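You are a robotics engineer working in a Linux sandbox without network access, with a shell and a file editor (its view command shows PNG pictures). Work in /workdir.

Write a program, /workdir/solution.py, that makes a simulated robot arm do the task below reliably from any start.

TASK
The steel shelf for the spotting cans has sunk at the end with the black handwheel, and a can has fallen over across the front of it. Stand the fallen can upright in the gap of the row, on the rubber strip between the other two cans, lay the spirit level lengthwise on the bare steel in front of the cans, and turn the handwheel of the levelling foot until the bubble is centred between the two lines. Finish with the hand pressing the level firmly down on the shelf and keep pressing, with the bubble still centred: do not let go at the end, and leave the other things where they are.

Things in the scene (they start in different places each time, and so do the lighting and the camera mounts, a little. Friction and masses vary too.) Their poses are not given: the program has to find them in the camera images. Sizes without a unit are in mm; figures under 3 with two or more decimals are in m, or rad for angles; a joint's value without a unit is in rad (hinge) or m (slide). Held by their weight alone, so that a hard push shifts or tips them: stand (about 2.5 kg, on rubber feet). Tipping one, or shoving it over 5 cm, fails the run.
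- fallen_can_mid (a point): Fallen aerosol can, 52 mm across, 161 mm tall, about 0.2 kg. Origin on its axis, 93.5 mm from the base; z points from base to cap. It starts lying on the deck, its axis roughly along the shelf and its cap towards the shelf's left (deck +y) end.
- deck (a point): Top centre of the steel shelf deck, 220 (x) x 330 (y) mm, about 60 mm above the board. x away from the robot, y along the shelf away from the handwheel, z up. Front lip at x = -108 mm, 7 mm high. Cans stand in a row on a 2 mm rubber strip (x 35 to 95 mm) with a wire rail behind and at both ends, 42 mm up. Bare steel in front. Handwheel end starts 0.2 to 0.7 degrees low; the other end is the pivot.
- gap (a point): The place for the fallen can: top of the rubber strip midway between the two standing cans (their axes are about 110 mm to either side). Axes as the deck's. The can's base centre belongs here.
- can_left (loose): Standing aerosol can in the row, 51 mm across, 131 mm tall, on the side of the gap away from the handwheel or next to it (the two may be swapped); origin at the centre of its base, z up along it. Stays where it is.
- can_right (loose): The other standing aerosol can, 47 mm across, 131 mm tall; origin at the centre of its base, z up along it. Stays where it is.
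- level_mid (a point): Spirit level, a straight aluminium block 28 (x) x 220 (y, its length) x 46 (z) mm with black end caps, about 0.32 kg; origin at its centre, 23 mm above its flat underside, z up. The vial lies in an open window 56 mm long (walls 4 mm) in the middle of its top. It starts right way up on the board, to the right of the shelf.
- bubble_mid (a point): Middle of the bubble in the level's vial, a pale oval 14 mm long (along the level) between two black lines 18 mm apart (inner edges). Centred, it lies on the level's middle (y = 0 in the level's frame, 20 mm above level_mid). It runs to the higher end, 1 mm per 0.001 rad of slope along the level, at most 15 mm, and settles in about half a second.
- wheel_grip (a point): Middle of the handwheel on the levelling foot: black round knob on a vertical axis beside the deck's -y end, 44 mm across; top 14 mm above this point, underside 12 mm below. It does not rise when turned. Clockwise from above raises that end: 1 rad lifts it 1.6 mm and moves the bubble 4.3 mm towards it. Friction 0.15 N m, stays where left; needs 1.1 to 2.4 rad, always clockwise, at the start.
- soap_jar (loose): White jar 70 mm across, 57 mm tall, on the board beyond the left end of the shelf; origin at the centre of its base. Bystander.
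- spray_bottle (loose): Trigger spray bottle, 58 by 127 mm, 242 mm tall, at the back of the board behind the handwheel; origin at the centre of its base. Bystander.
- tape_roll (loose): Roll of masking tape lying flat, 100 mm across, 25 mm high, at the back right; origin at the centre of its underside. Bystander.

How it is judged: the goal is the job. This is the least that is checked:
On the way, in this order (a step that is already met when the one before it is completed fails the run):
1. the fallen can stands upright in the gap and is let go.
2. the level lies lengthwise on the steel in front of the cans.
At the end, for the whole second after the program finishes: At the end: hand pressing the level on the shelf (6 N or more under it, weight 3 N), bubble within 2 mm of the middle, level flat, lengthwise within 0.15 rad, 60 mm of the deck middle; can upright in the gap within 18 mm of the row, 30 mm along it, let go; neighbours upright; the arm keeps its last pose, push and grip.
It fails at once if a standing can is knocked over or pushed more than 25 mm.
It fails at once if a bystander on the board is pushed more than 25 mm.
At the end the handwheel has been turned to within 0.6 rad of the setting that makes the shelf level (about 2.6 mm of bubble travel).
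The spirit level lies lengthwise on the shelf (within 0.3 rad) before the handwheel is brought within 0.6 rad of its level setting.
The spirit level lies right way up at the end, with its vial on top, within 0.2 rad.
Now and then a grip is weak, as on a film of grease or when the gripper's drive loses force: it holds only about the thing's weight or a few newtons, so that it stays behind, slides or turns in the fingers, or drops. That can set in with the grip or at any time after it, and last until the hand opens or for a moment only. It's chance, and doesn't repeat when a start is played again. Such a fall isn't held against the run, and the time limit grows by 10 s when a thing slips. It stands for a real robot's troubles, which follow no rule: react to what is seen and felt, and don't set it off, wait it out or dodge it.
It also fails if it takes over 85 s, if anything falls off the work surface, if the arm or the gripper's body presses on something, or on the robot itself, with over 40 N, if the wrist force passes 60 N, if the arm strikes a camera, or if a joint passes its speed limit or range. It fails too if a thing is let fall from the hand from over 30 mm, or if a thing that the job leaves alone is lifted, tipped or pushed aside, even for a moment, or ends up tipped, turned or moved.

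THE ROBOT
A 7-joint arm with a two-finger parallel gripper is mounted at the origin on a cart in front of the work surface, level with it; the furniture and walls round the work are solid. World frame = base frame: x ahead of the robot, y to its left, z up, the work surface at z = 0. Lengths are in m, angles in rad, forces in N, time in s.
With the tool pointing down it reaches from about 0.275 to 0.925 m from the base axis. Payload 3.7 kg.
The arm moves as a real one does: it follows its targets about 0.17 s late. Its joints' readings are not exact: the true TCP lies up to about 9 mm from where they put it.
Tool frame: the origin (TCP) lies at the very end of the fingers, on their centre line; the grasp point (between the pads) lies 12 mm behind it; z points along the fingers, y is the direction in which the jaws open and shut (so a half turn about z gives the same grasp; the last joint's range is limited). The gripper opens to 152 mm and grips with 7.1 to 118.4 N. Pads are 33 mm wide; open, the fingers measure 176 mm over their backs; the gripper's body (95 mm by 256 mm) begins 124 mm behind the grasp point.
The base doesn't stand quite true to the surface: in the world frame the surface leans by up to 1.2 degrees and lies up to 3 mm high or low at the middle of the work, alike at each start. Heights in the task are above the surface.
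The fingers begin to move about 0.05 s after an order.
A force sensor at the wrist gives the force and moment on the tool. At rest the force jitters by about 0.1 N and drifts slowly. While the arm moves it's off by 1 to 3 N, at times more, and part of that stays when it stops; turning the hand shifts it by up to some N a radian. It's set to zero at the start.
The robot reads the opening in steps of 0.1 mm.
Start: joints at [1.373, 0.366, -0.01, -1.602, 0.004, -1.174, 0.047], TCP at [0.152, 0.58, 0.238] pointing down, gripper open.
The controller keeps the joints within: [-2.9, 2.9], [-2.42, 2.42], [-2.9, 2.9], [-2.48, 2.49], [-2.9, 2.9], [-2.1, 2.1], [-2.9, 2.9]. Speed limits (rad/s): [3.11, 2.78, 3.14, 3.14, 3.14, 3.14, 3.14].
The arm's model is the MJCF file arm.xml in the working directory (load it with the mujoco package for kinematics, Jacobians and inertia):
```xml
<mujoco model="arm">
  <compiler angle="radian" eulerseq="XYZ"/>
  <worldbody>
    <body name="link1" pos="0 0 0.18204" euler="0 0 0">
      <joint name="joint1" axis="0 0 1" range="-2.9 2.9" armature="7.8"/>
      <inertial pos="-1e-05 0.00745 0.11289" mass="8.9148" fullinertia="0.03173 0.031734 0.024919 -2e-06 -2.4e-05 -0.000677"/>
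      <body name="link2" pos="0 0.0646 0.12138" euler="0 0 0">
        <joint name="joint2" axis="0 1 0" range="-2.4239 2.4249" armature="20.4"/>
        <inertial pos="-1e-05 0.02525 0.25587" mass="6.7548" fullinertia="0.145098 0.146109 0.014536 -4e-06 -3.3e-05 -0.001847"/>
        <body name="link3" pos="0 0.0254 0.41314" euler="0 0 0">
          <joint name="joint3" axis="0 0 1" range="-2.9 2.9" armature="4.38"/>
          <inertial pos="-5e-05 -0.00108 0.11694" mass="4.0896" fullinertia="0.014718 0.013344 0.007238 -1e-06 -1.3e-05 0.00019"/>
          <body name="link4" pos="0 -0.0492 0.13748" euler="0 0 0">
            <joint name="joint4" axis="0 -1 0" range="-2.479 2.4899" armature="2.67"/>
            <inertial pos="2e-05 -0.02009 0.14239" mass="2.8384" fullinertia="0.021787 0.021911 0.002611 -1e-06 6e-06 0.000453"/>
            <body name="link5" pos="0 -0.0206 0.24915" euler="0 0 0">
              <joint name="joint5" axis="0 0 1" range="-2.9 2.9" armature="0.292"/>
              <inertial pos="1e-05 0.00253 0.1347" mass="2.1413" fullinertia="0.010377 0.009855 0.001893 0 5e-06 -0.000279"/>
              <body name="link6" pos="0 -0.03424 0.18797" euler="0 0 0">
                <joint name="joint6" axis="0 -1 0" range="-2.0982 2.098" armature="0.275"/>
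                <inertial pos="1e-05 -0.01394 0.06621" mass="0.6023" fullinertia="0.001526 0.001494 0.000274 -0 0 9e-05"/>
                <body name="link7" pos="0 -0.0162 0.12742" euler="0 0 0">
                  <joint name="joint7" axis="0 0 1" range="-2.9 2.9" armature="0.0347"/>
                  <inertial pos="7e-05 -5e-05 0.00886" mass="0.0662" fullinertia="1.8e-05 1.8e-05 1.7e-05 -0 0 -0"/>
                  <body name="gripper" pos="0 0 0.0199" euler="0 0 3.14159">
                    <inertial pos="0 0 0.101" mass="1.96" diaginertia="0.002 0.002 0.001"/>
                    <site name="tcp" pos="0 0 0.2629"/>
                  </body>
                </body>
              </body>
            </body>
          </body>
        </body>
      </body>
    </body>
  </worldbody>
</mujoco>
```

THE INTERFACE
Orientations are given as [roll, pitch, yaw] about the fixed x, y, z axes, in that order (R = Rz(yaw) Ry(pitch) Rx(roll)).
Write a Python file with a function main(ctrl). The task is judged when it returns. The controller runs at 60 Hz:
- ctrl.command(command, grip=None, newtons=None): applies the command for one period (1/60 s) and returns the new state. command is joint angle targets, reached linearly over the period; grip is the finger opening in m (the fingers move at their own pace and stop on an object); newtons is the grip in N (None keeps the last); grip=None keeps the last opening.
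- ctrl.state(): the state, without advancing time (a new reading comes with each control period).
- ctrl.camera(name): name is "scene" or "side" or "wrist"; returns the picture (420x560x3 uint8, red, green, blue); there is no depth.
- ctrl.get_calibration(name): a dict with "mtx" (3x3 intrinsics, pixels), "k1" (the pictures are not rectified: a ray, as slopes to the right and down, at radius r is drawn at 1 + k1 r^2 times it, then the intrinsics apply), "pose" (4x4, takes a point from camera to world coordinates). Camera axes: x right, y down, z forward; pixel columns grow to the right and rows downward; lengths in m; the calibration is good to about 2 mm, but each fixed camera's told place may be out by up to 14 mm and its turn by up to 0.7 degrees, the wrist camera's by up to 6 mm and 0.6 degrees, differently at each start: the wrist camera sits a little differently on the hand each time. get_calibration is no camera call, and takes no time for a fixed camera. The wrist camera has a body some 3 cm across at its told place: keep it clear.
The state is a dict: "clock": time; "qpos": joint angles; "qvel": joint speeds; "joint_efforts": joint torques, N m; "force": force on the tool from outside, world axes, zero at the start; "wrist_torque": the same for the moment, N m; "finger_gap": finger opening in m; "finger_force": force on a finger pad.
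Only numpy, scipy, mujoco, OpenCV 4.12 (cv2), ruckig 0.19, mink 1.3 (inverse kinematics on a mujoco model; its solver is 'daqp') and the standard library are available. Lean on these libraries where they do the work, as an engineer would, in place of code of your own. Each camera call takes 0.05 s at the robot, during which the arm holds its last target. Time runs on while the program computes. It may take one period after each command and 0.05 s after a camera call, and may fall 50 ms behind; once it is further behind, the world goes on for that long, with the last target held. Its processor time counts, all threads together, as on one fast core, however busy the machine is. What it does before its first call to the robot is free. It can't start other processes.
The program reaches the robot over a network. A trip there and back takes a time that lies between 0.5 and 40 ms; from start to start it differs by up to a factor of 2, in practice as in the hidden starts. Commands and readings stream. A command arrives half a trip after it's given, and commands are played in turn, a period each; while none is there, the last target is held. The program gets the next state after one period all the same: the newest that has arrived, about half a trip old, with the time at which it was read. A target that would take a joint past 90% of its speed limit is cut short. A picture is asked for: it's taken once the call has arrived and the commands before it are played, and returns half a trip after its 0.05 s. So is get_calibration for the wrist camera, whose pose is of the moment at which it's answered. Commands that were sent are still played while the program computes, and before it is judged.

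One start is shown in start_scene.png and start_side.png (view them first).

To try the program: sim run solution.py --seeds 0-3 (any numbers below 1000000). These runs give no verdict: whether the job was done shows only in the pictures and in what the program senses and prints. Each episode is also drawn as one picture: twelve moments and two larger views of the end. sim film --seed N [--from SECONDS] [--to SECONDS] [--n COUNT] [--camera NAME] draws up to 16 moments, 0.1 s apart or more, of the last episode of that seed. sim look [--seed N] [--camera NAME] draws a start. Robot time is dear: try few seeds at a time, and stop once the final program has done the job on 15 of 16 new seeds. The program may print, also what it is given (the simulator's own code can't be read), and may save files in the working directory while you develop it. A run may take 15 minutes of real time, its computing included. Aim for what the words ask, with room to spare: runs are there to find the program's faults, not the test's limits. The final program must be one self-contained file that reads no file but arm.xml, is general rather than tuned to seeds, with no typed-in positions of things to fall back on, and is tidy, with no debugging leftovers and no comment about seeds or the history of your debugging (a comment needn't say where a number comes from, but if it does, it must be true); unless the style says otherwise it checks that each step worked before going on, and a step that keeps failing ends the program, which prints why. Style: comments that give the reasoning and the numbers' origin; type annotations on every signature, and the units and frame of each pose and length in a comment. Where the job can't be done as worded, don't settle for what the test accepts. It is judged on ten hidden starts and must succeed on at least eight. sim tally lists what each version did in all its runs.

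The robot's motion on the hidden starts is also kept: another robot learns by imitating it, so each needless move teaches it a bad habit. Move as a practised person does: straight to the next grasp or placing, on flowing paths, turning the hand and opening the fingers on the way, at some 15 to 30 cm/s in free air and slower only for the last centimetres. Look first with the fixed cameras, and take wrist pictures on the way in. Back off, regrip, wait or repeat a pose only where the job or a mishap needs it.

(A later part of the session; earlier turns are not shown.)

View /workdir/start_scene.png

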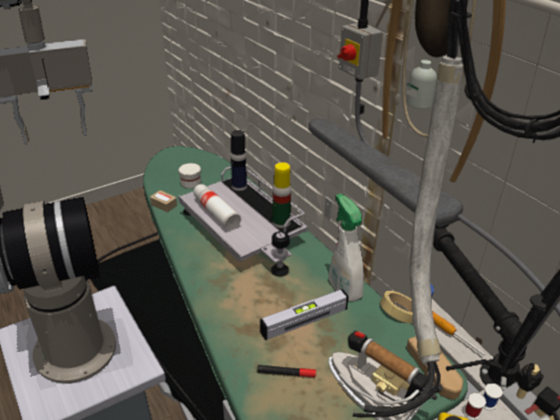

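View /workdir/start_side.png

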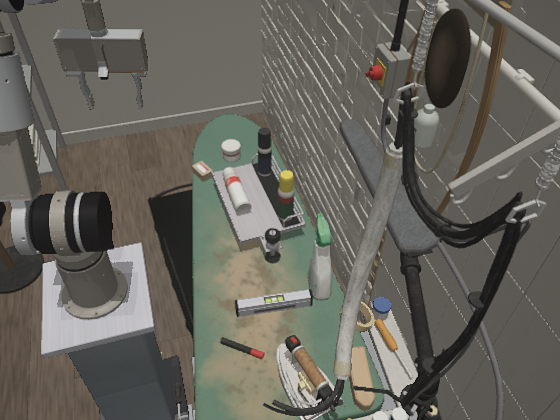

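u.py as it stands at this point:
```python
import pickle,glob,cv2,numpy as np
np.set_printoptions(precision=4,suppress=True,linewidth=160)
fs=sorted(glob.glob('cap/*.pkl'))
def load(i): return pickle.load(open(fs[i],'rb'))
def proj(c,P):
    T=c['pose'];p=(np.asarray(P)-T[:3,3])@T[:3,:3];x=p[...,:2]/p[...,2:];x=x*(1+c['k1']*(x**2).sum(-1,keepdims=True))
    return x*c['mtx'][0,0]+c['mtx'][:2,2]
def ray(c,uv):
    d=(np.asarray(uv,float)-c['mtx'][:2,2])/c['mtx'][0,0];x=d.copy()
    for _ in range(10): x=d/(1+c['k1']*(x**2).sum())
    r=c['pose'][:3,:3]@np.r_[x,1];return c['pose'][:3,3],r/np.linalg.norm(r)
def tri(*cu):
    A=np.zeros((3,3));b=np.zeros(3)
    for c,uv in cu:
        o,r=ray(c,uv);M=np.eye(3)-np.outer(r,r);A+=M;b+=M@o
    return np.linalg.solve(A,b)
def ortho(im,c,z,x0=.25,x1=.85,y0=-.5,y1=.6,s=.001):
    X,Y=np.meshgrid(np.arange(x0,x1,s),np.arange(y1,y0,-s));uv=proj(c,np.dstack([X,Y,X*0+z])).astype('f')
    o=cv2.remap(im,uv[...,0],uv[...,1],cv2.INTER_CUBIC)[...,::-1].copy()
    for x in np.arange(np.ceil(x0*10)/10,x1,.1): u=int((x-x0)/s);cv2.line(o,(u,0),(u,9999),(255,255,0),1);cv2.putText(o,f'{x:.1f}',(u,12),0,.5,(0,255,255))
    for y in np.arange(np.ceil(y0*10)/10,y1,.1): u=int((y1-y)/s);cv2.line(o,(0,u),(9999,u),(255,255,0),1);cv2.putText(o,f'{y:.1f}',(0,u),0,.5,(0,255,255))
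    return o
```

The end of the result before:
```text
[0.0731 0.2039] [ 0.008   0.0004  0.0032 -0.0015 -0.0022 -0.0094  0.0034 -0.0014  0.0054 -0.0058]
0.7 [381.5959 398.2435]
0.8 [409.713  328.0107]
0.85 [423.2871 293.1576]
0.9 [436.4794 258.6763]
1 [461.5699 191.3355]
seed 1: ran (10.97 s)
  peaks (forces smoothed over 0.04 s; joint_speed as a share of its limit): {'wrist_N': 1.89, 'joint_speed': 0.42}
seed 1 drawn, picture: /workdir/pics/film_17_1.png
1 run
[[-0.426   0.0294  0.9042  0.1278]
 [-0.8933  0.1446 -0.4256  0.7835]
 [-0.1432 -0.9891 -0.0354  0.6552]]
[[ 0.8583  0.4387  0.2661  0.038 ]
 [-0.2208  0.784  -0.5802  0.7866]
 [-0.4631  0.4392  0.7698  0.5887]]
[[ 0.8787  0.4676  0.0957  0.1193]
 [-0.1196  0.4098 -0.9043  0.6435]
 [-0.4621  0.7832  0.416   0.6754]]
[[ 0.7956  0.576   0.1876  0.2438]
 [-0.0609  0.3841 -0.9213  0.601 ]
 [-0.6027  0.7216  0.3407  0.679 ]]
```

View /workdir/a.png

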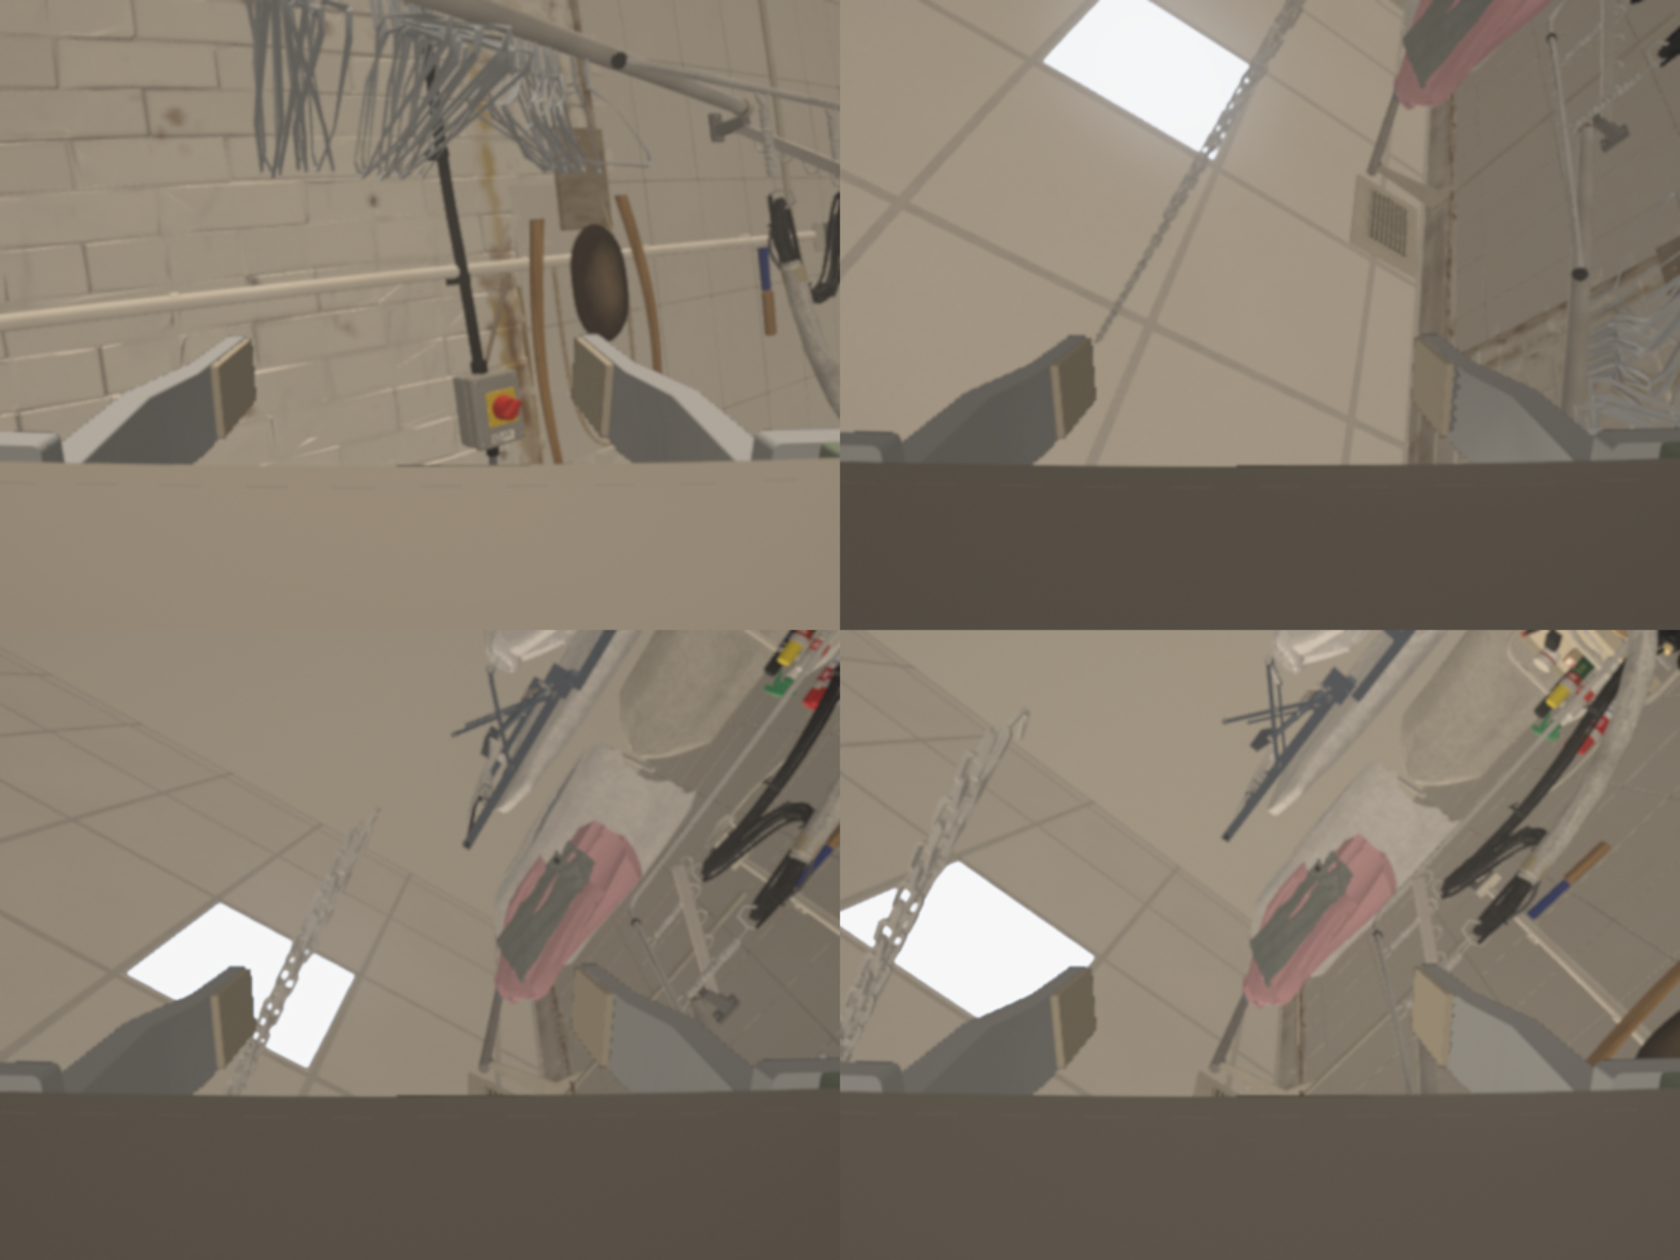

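```bash
cd /workdir; python -c "
from u import *
o=pickle.load(open('ex2.pkl','rb'))
C=[x['wrist'][1] for x in o]
P=tri((C[2],(379/1.5,(808-630)/1.5)),(C[3],((1027-840)/1.5,(710-630)/1.5)));print(P,proj(C[2],P)*1.5)
o2=pickle.load(open('ex2c.pkl','rb'))
print(tri((C[0],(272/1.5,177/1.5)),(o2[0]['wrist'][1],(362,120))))
"
```

```text
[0.0776 0.1874 0.7897] [378.9609 178.0871]
[0.7561 0.6529 0.8175]
```

```bash
cd /workdir; cat > ex3.py <<'E'
import numpy as np, cv2, pickle, os, time, mujoco
from scipy.spatial.transform import Rotation as Rot, Slerp
m=mujoco.MjModel.from_xml_path('arm.xml');d=mujoco.MjData(m)
def fk(q):
    d.qpos[:]=q;mujoco.mj_kinematics(m,d);mujoco.mj_comPos(m,d);return d.site_xpos[0].copy(),d.site_xmat[0].reshape(3,3).copy()
def sw():
    s=np.array([0,0,.3034]);e=d.xpos[4]-s;w=d.xpos[6]-s;w=w/np.linalg.norm(w);l=np.cross([0,0,1],w);l/=np.linalg.norm(l);u=np.cross(w,l)
    return np.arctan2(e@l,e@u),np.cross(e-(e@w)*w,w)
def ik(p,R,psi,q,n=4):
    q=q.copy();J=np.zeros((7,7))
    for _ in range(n):
        p0,R0=fk(q);mujoco.mj_jacSite(m,d,J[:3],J[3:6],0);a=sw()[0]
        for k in range(7):
            qq=q.copy();qq[k]+=1e-5;fk(qq);J[6,k]=(sw()[0]-a)/1e-5
        e=np.r_[p-p0,Rot.from_matrix(R@R0.T).as_rotvec(),psi-a]
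        q+=np.linalg.solve(J.T@J+1e-6*np.eye(7),J.T@e)
    return q
def down(yaw,tx=0,ty=0): return Rot.from_euler('xy',[tx,ty]).as_matrix()@Rot.from_euler('xyz',[np.pi,0,yaw]).as_matrix()
def clear(q):
    fk(q);P=np.vstack([np.linspace(d.xpos[i],d.xpos[i+1],10) for i in (2,3,4,5)])
    return np.sqrt(((P[:,:2]-[.076,.195])**2).sum(1)+np.maximum(.79-P[:,2],0)**2).min()
def plan(q,W):
    p,R=fk(q);psi=sw()[0];segs=[]
    for P,RR,ps,g in W:
        P=np.array(P);sl=Slerp([0,1],Rot.from_matrix([R,RR]));Q=[]
        for s in np.linspace(0,1,110):
            s=10*s**3-15*s**4+6*s**5;q=ik(p+(P-p)*s,sl(s).as_matrix(),psi+(ps-psi)*min(1,s*1.0),q,2);Q.append(q)
        p,R,psi=P,RR,ps;segs.append((Q,g))
    return segs
W=[([.38,.35,.26],down(.3),1.,.152),([.43,.15,.27],down(0),1.,.1),([.45,.0,.27],down(0),1.,.06),([.45,-.2,.28],down(0),1.,0),([.45,.12,.27],down(0,0,-.6),1.,.152),([.44,.1,.27],down(1.57,-.3),1.,.08),([.42,-.1,.28],down(3.0),1.,.08)]
q0=np.array([1.373,.366,-.01,-1.602,.004,-1.174,.047])
S=plan(q0,W)
def main(ctrl):
    out=[];log=[]
    def snap():
        out.append({n:(ctrl.camera(n),ctrl.get_calibration(n)) for n in('wrist','scene','side')}|{'state':ctrl.state()})
        pickle.dump((out,log),open('ex3.pkl','wb'))
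    snap()
    for Q,g in S:
        for q in Q+[Q[-1]]*30: log.append((q,ctrl.command(q,grip=g)))
        snap()
if __name__=='__main__':
    print(clear(q0))
    for Q,g in S: print(Q[-1].round(2),min(map(clear,Q)),clear(Q[-1]),d.xpos[4].round(2),abs(np.diff(Q,axis=0)).max()*60)
    print([round(clear(q),3) for q in S[0][0][::10]])
E
python ex3.py
```

```text
0.07612998488676068
[ 1.51  0.84 -1.4  -1.55  0.83 -1.45 -0.23] 0.07612998488676068 0.2108314296609623 [-0.06  0.38  0.71] 1.6322543986006322
[ 1.21  0.81 -1.49 -1.67  0.81 -1.45 -0.38] 0.16756035784229947 0.16756035784229947 [0.05 0.37 0.72] 0.3343339364404496
[ 0.88  0.81 -1.5  -1.68  0.81 -1.45 -0.72] 0.16585169656852977 0.1777903322348405 [0.16 0.34 0.72] 0.35417131709985394
[ 0.39  0.82 -1.45 -1.57  0.81 -1.48 -1.1 ] 0.17779033223484067 0.241108425003611 [0.31 0.22 0.72] 0.5129138076199369
[ 1.7   0.79 -1.76 -2.13  1.13 -0.77 -0.57] 0.10458614426151218 0.12220991739150391 [-0.15  0.34  0.73] 1.4471369282660929
[ 1.28  0.84 -1.41 -1.65  0.54 -1.34 -1.75] 0.11161948445538261 0.19357668263193156 [0.03 0.39 0.71] 1.1711742153009363
[ 0.68  0.79 -1.54 -1.7   0.8  -1.46 -3.96] 0.15380186409855232 0.18725137329040967 [0.22 0.29 0.72] 2.401718326237221
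[np.float64(0.076), np.float64(0.077), np.float64(0.084), np.float64(0.099), np.float64(0.118), np.float64(0.137), np.float64(0.156), np.float64(0.175), np.float64(0.192), np.float64(0.204), np.float64(0.21)]
```

```bash
cd /workdir; sed -i 's/,1\.,/,1.25,/g; s/down(1.57,-.3)/down(-1.57,-.3)/; s/down(3.0)/down(-3.0)/' ex3.py; python ex3.py;  sim run ex3.py --seeds 0; python -c "
from u import *
o,l=pickle.load(open('ex3.pkl','rb'))
ims=[x['wrist'][0][...,::-1] for x in o]
for i,x in enumerate(ims): cv2.imwrite(f'w{i}.png',cv2.resize(x,None,fx=3,fy=3,interpolation=cv2.INTER_CUBIC))
cv2.imwrite('a.png',np.vstack([np.hstack(ims[:4]),np.hstack(ims[4:]),np.hstack([x['scene'][0][...,::-1] for x in o[4:]])]))"
```

View /workdir/a.png

```text
0.07612998488676068
[ 1.48  1.01 -1.59 -1.54  1.01 -1.61 -0.38] 0.07612998488676068 0.2704195898986652 [-0.05  0.45  0.64] 1.8504475147305688
[ 1.15  0.98 -1.66 -1.66  0.97 -1.6  -0.55] 0.2388036316148006 0.23925735516137447 [0.09 0.43 0.65] 0.35575682998996605
[ 0.82  0.98 -1.67 -1.67  0.97 -1.6  -0.89] 0.23925735516137472 0.2629598165205524 [0.22 0.38 0.65] 0.35579934759628173
[ 0.34  0.98 -1.63 -1.57  0.98 -1.62 -1.26] 0.2629598165205522 0.3261690966523134 [0.37 0.23 0.65] 0.4966394240553429
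[ 1.56  0.95 -1.86 -2.13  1.31 -0.99 -0.77] 0.152671513560599 0.15745474294495868 [-0.1   0.42  0.66] 1.345573808414522
[ 1.23  1.01 -1.59 -1.63  0.74 -1.44  1.19] 0.15745474294495815 0.2648775252562144 [0.06 0.45 0.64] 2.207673909063716
[ 0.61  0.96 -1.7  -1.69  0.95 -1.6   1.87] 0.2549456634867644 0.278624535250356 [0.29 0.32 0.66] 0.6809160685225635
[np.float64(0.076), np.float64(0.078), np.float64(0.088), np.float64(0.109), np.float64(0.136), np.float64(0.166), np.float64(0.195), np.float64(0.222), np.float64(0.245), np.float64(0.262), np.float64(0.269)]
seed 0: ran (19.02 s)
  peaks (forces smoothed over 0.04 s; joint_speed as a share of its limit): {'wrist_N': 1.88, 'joint_speed': 0.68}
seed 0 drawn, picture: /workdir/pics/film_18_0.png
1 run
```

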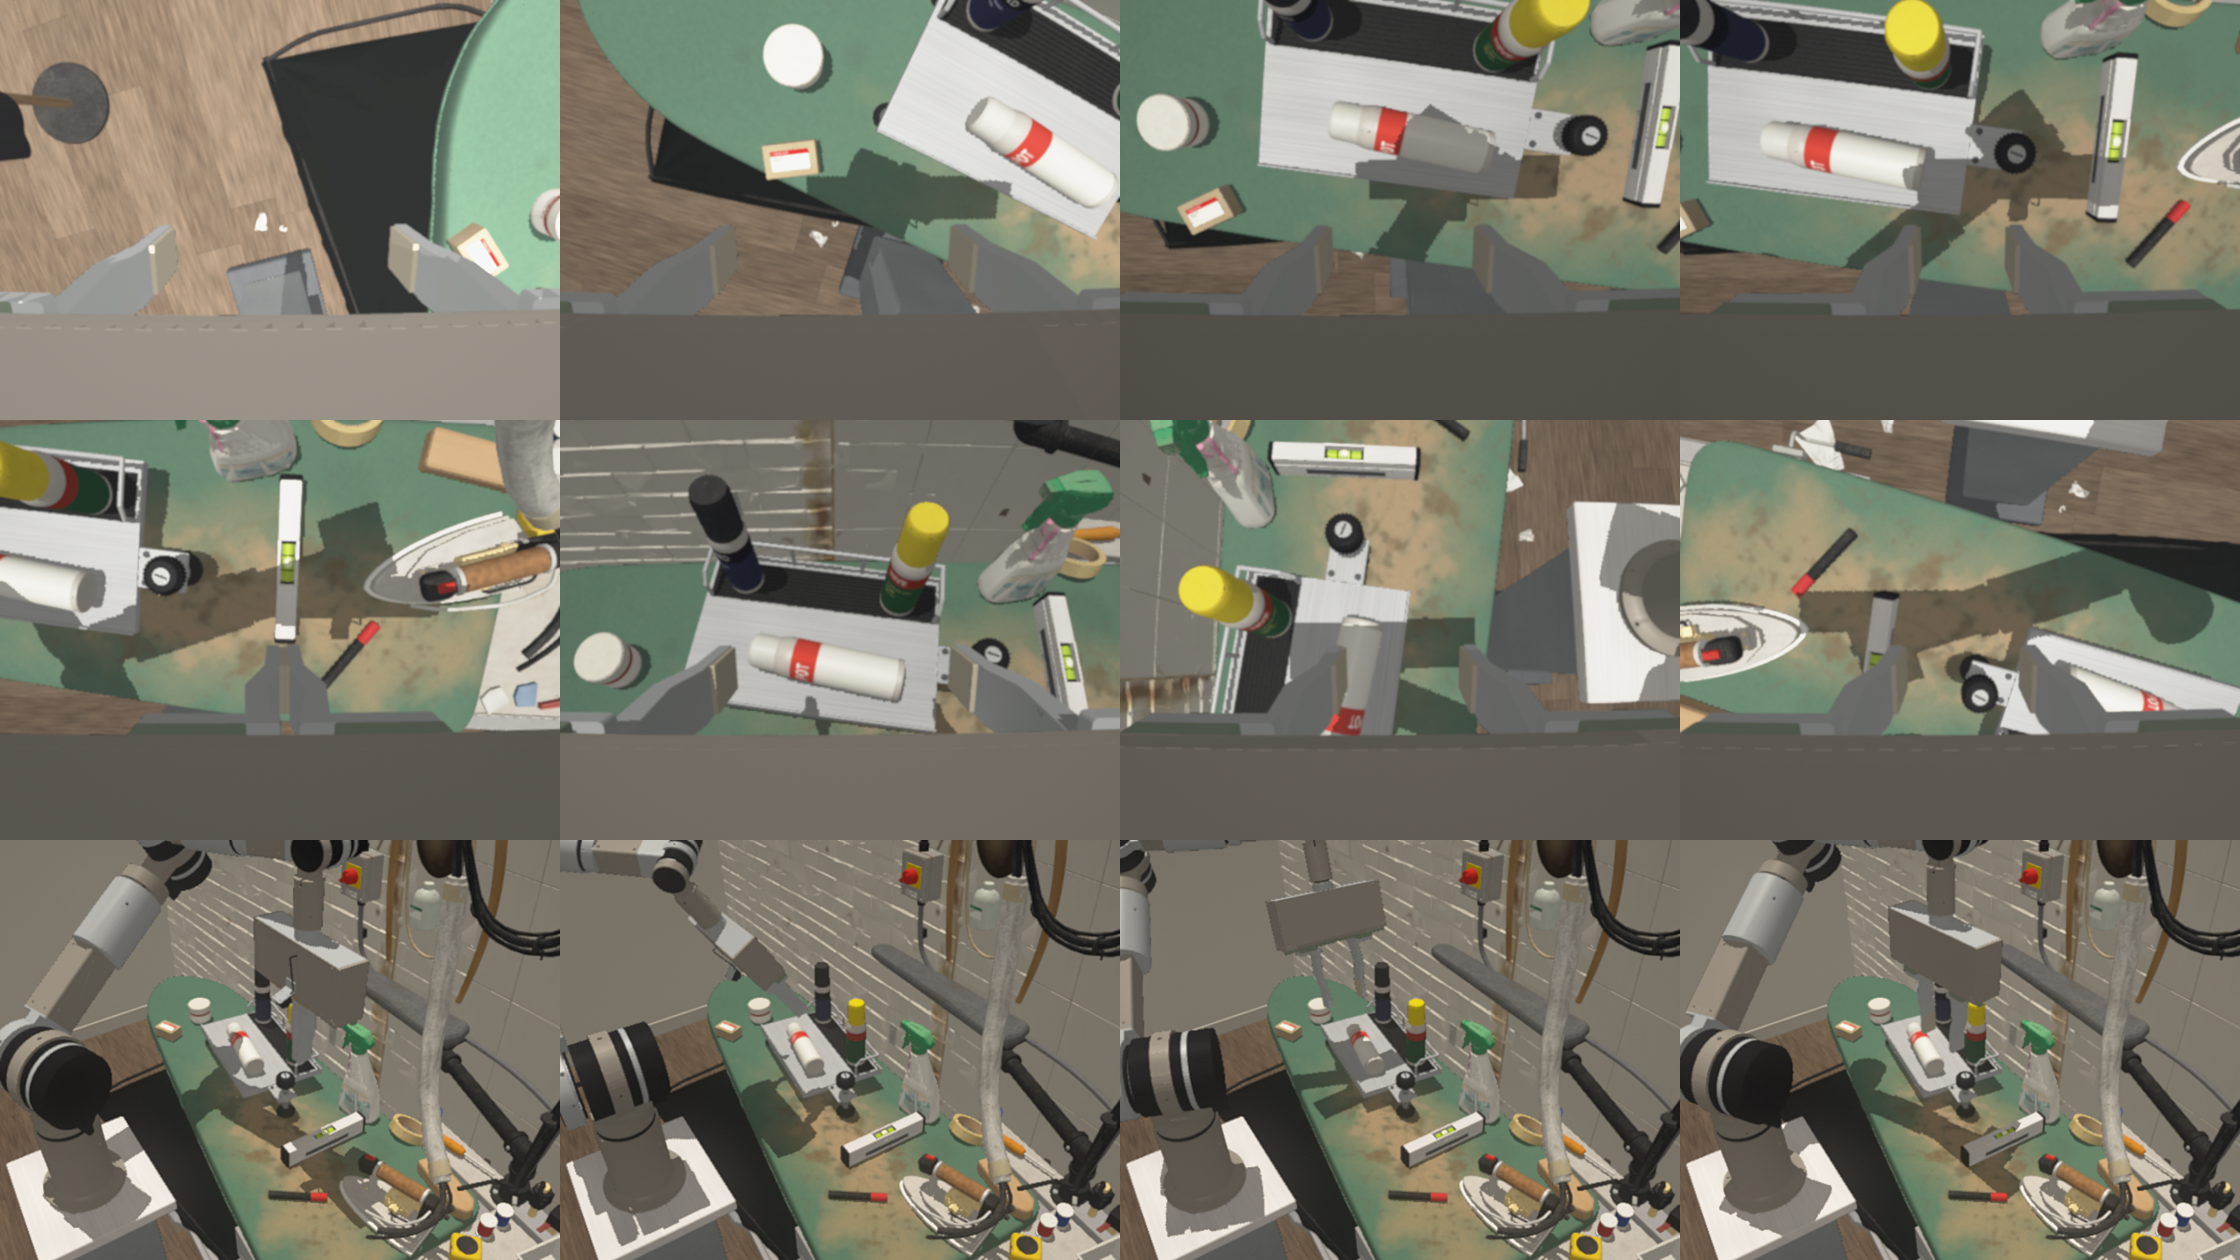

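View /workdir/w3.png

View /workdir/w4.png

View /workdir/w5.png

View /workdir/w6.png

View /workdir/w2.png

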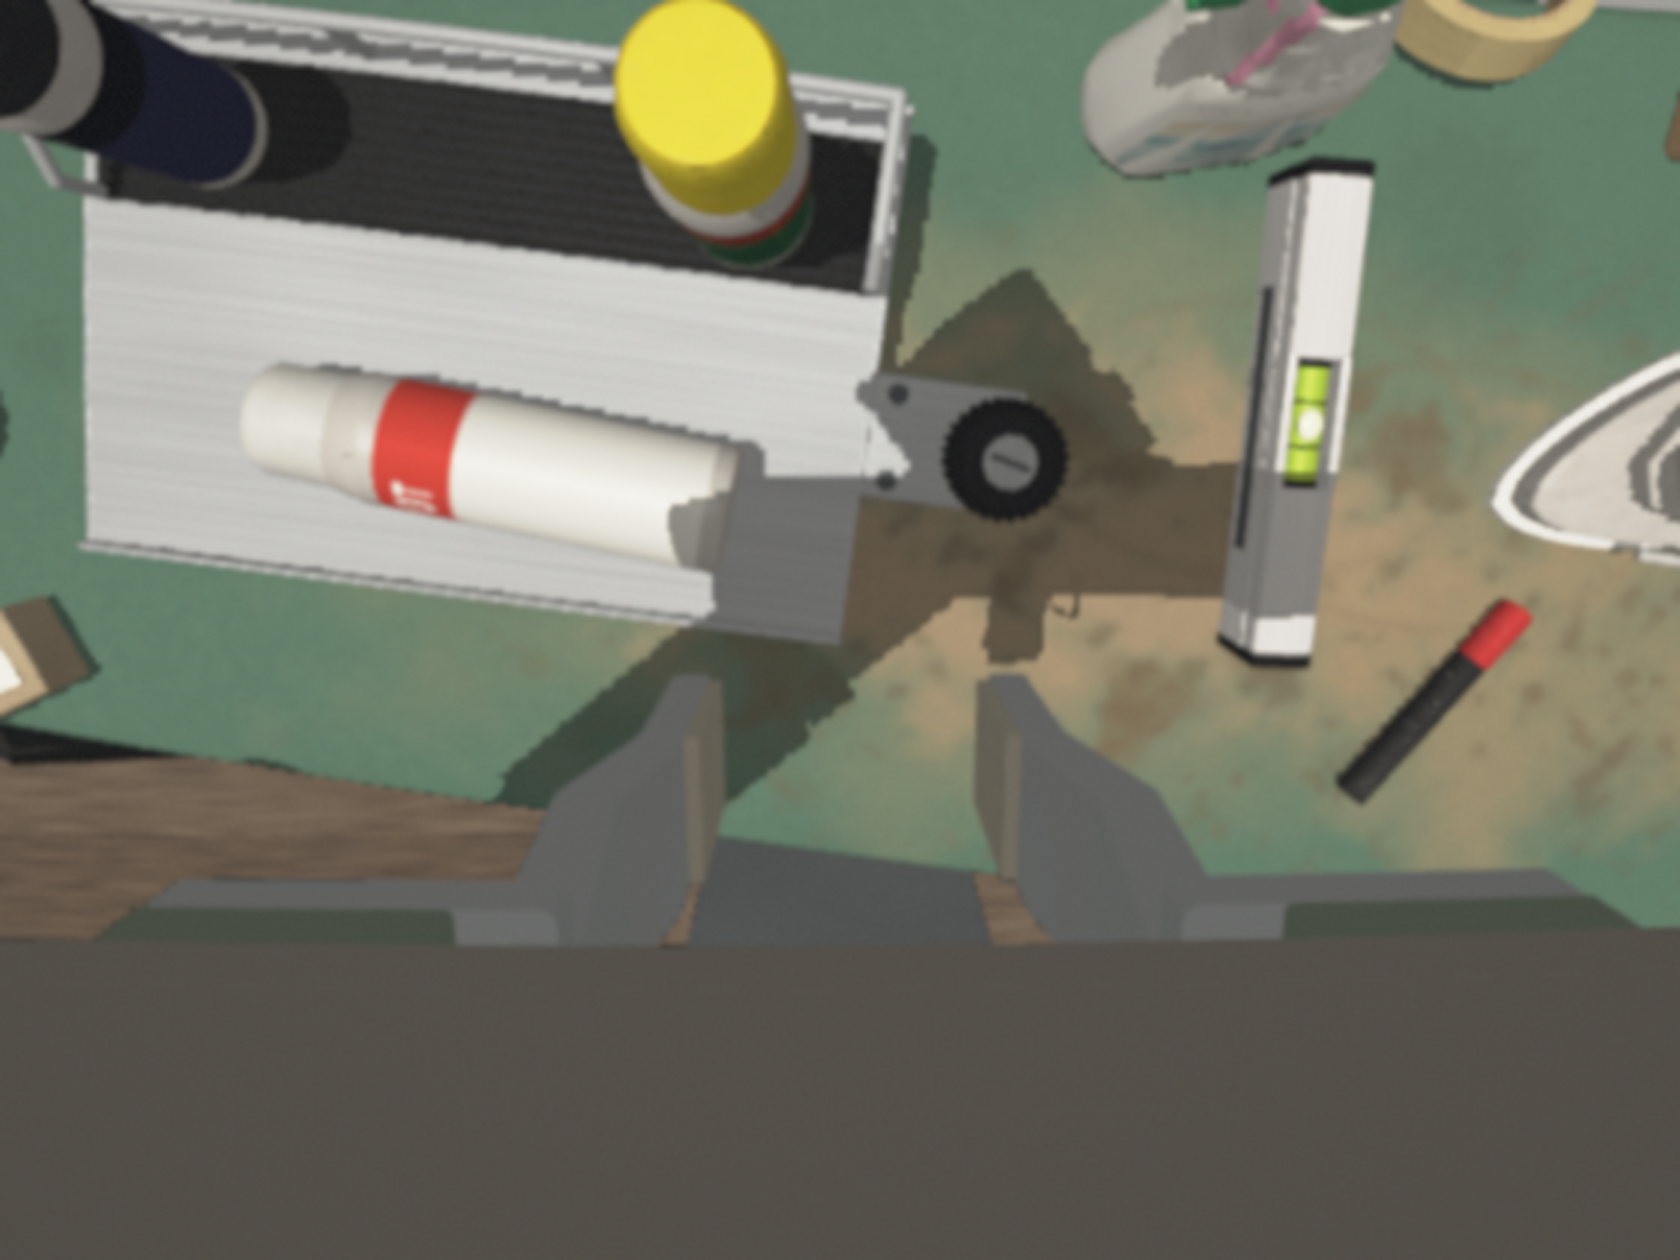

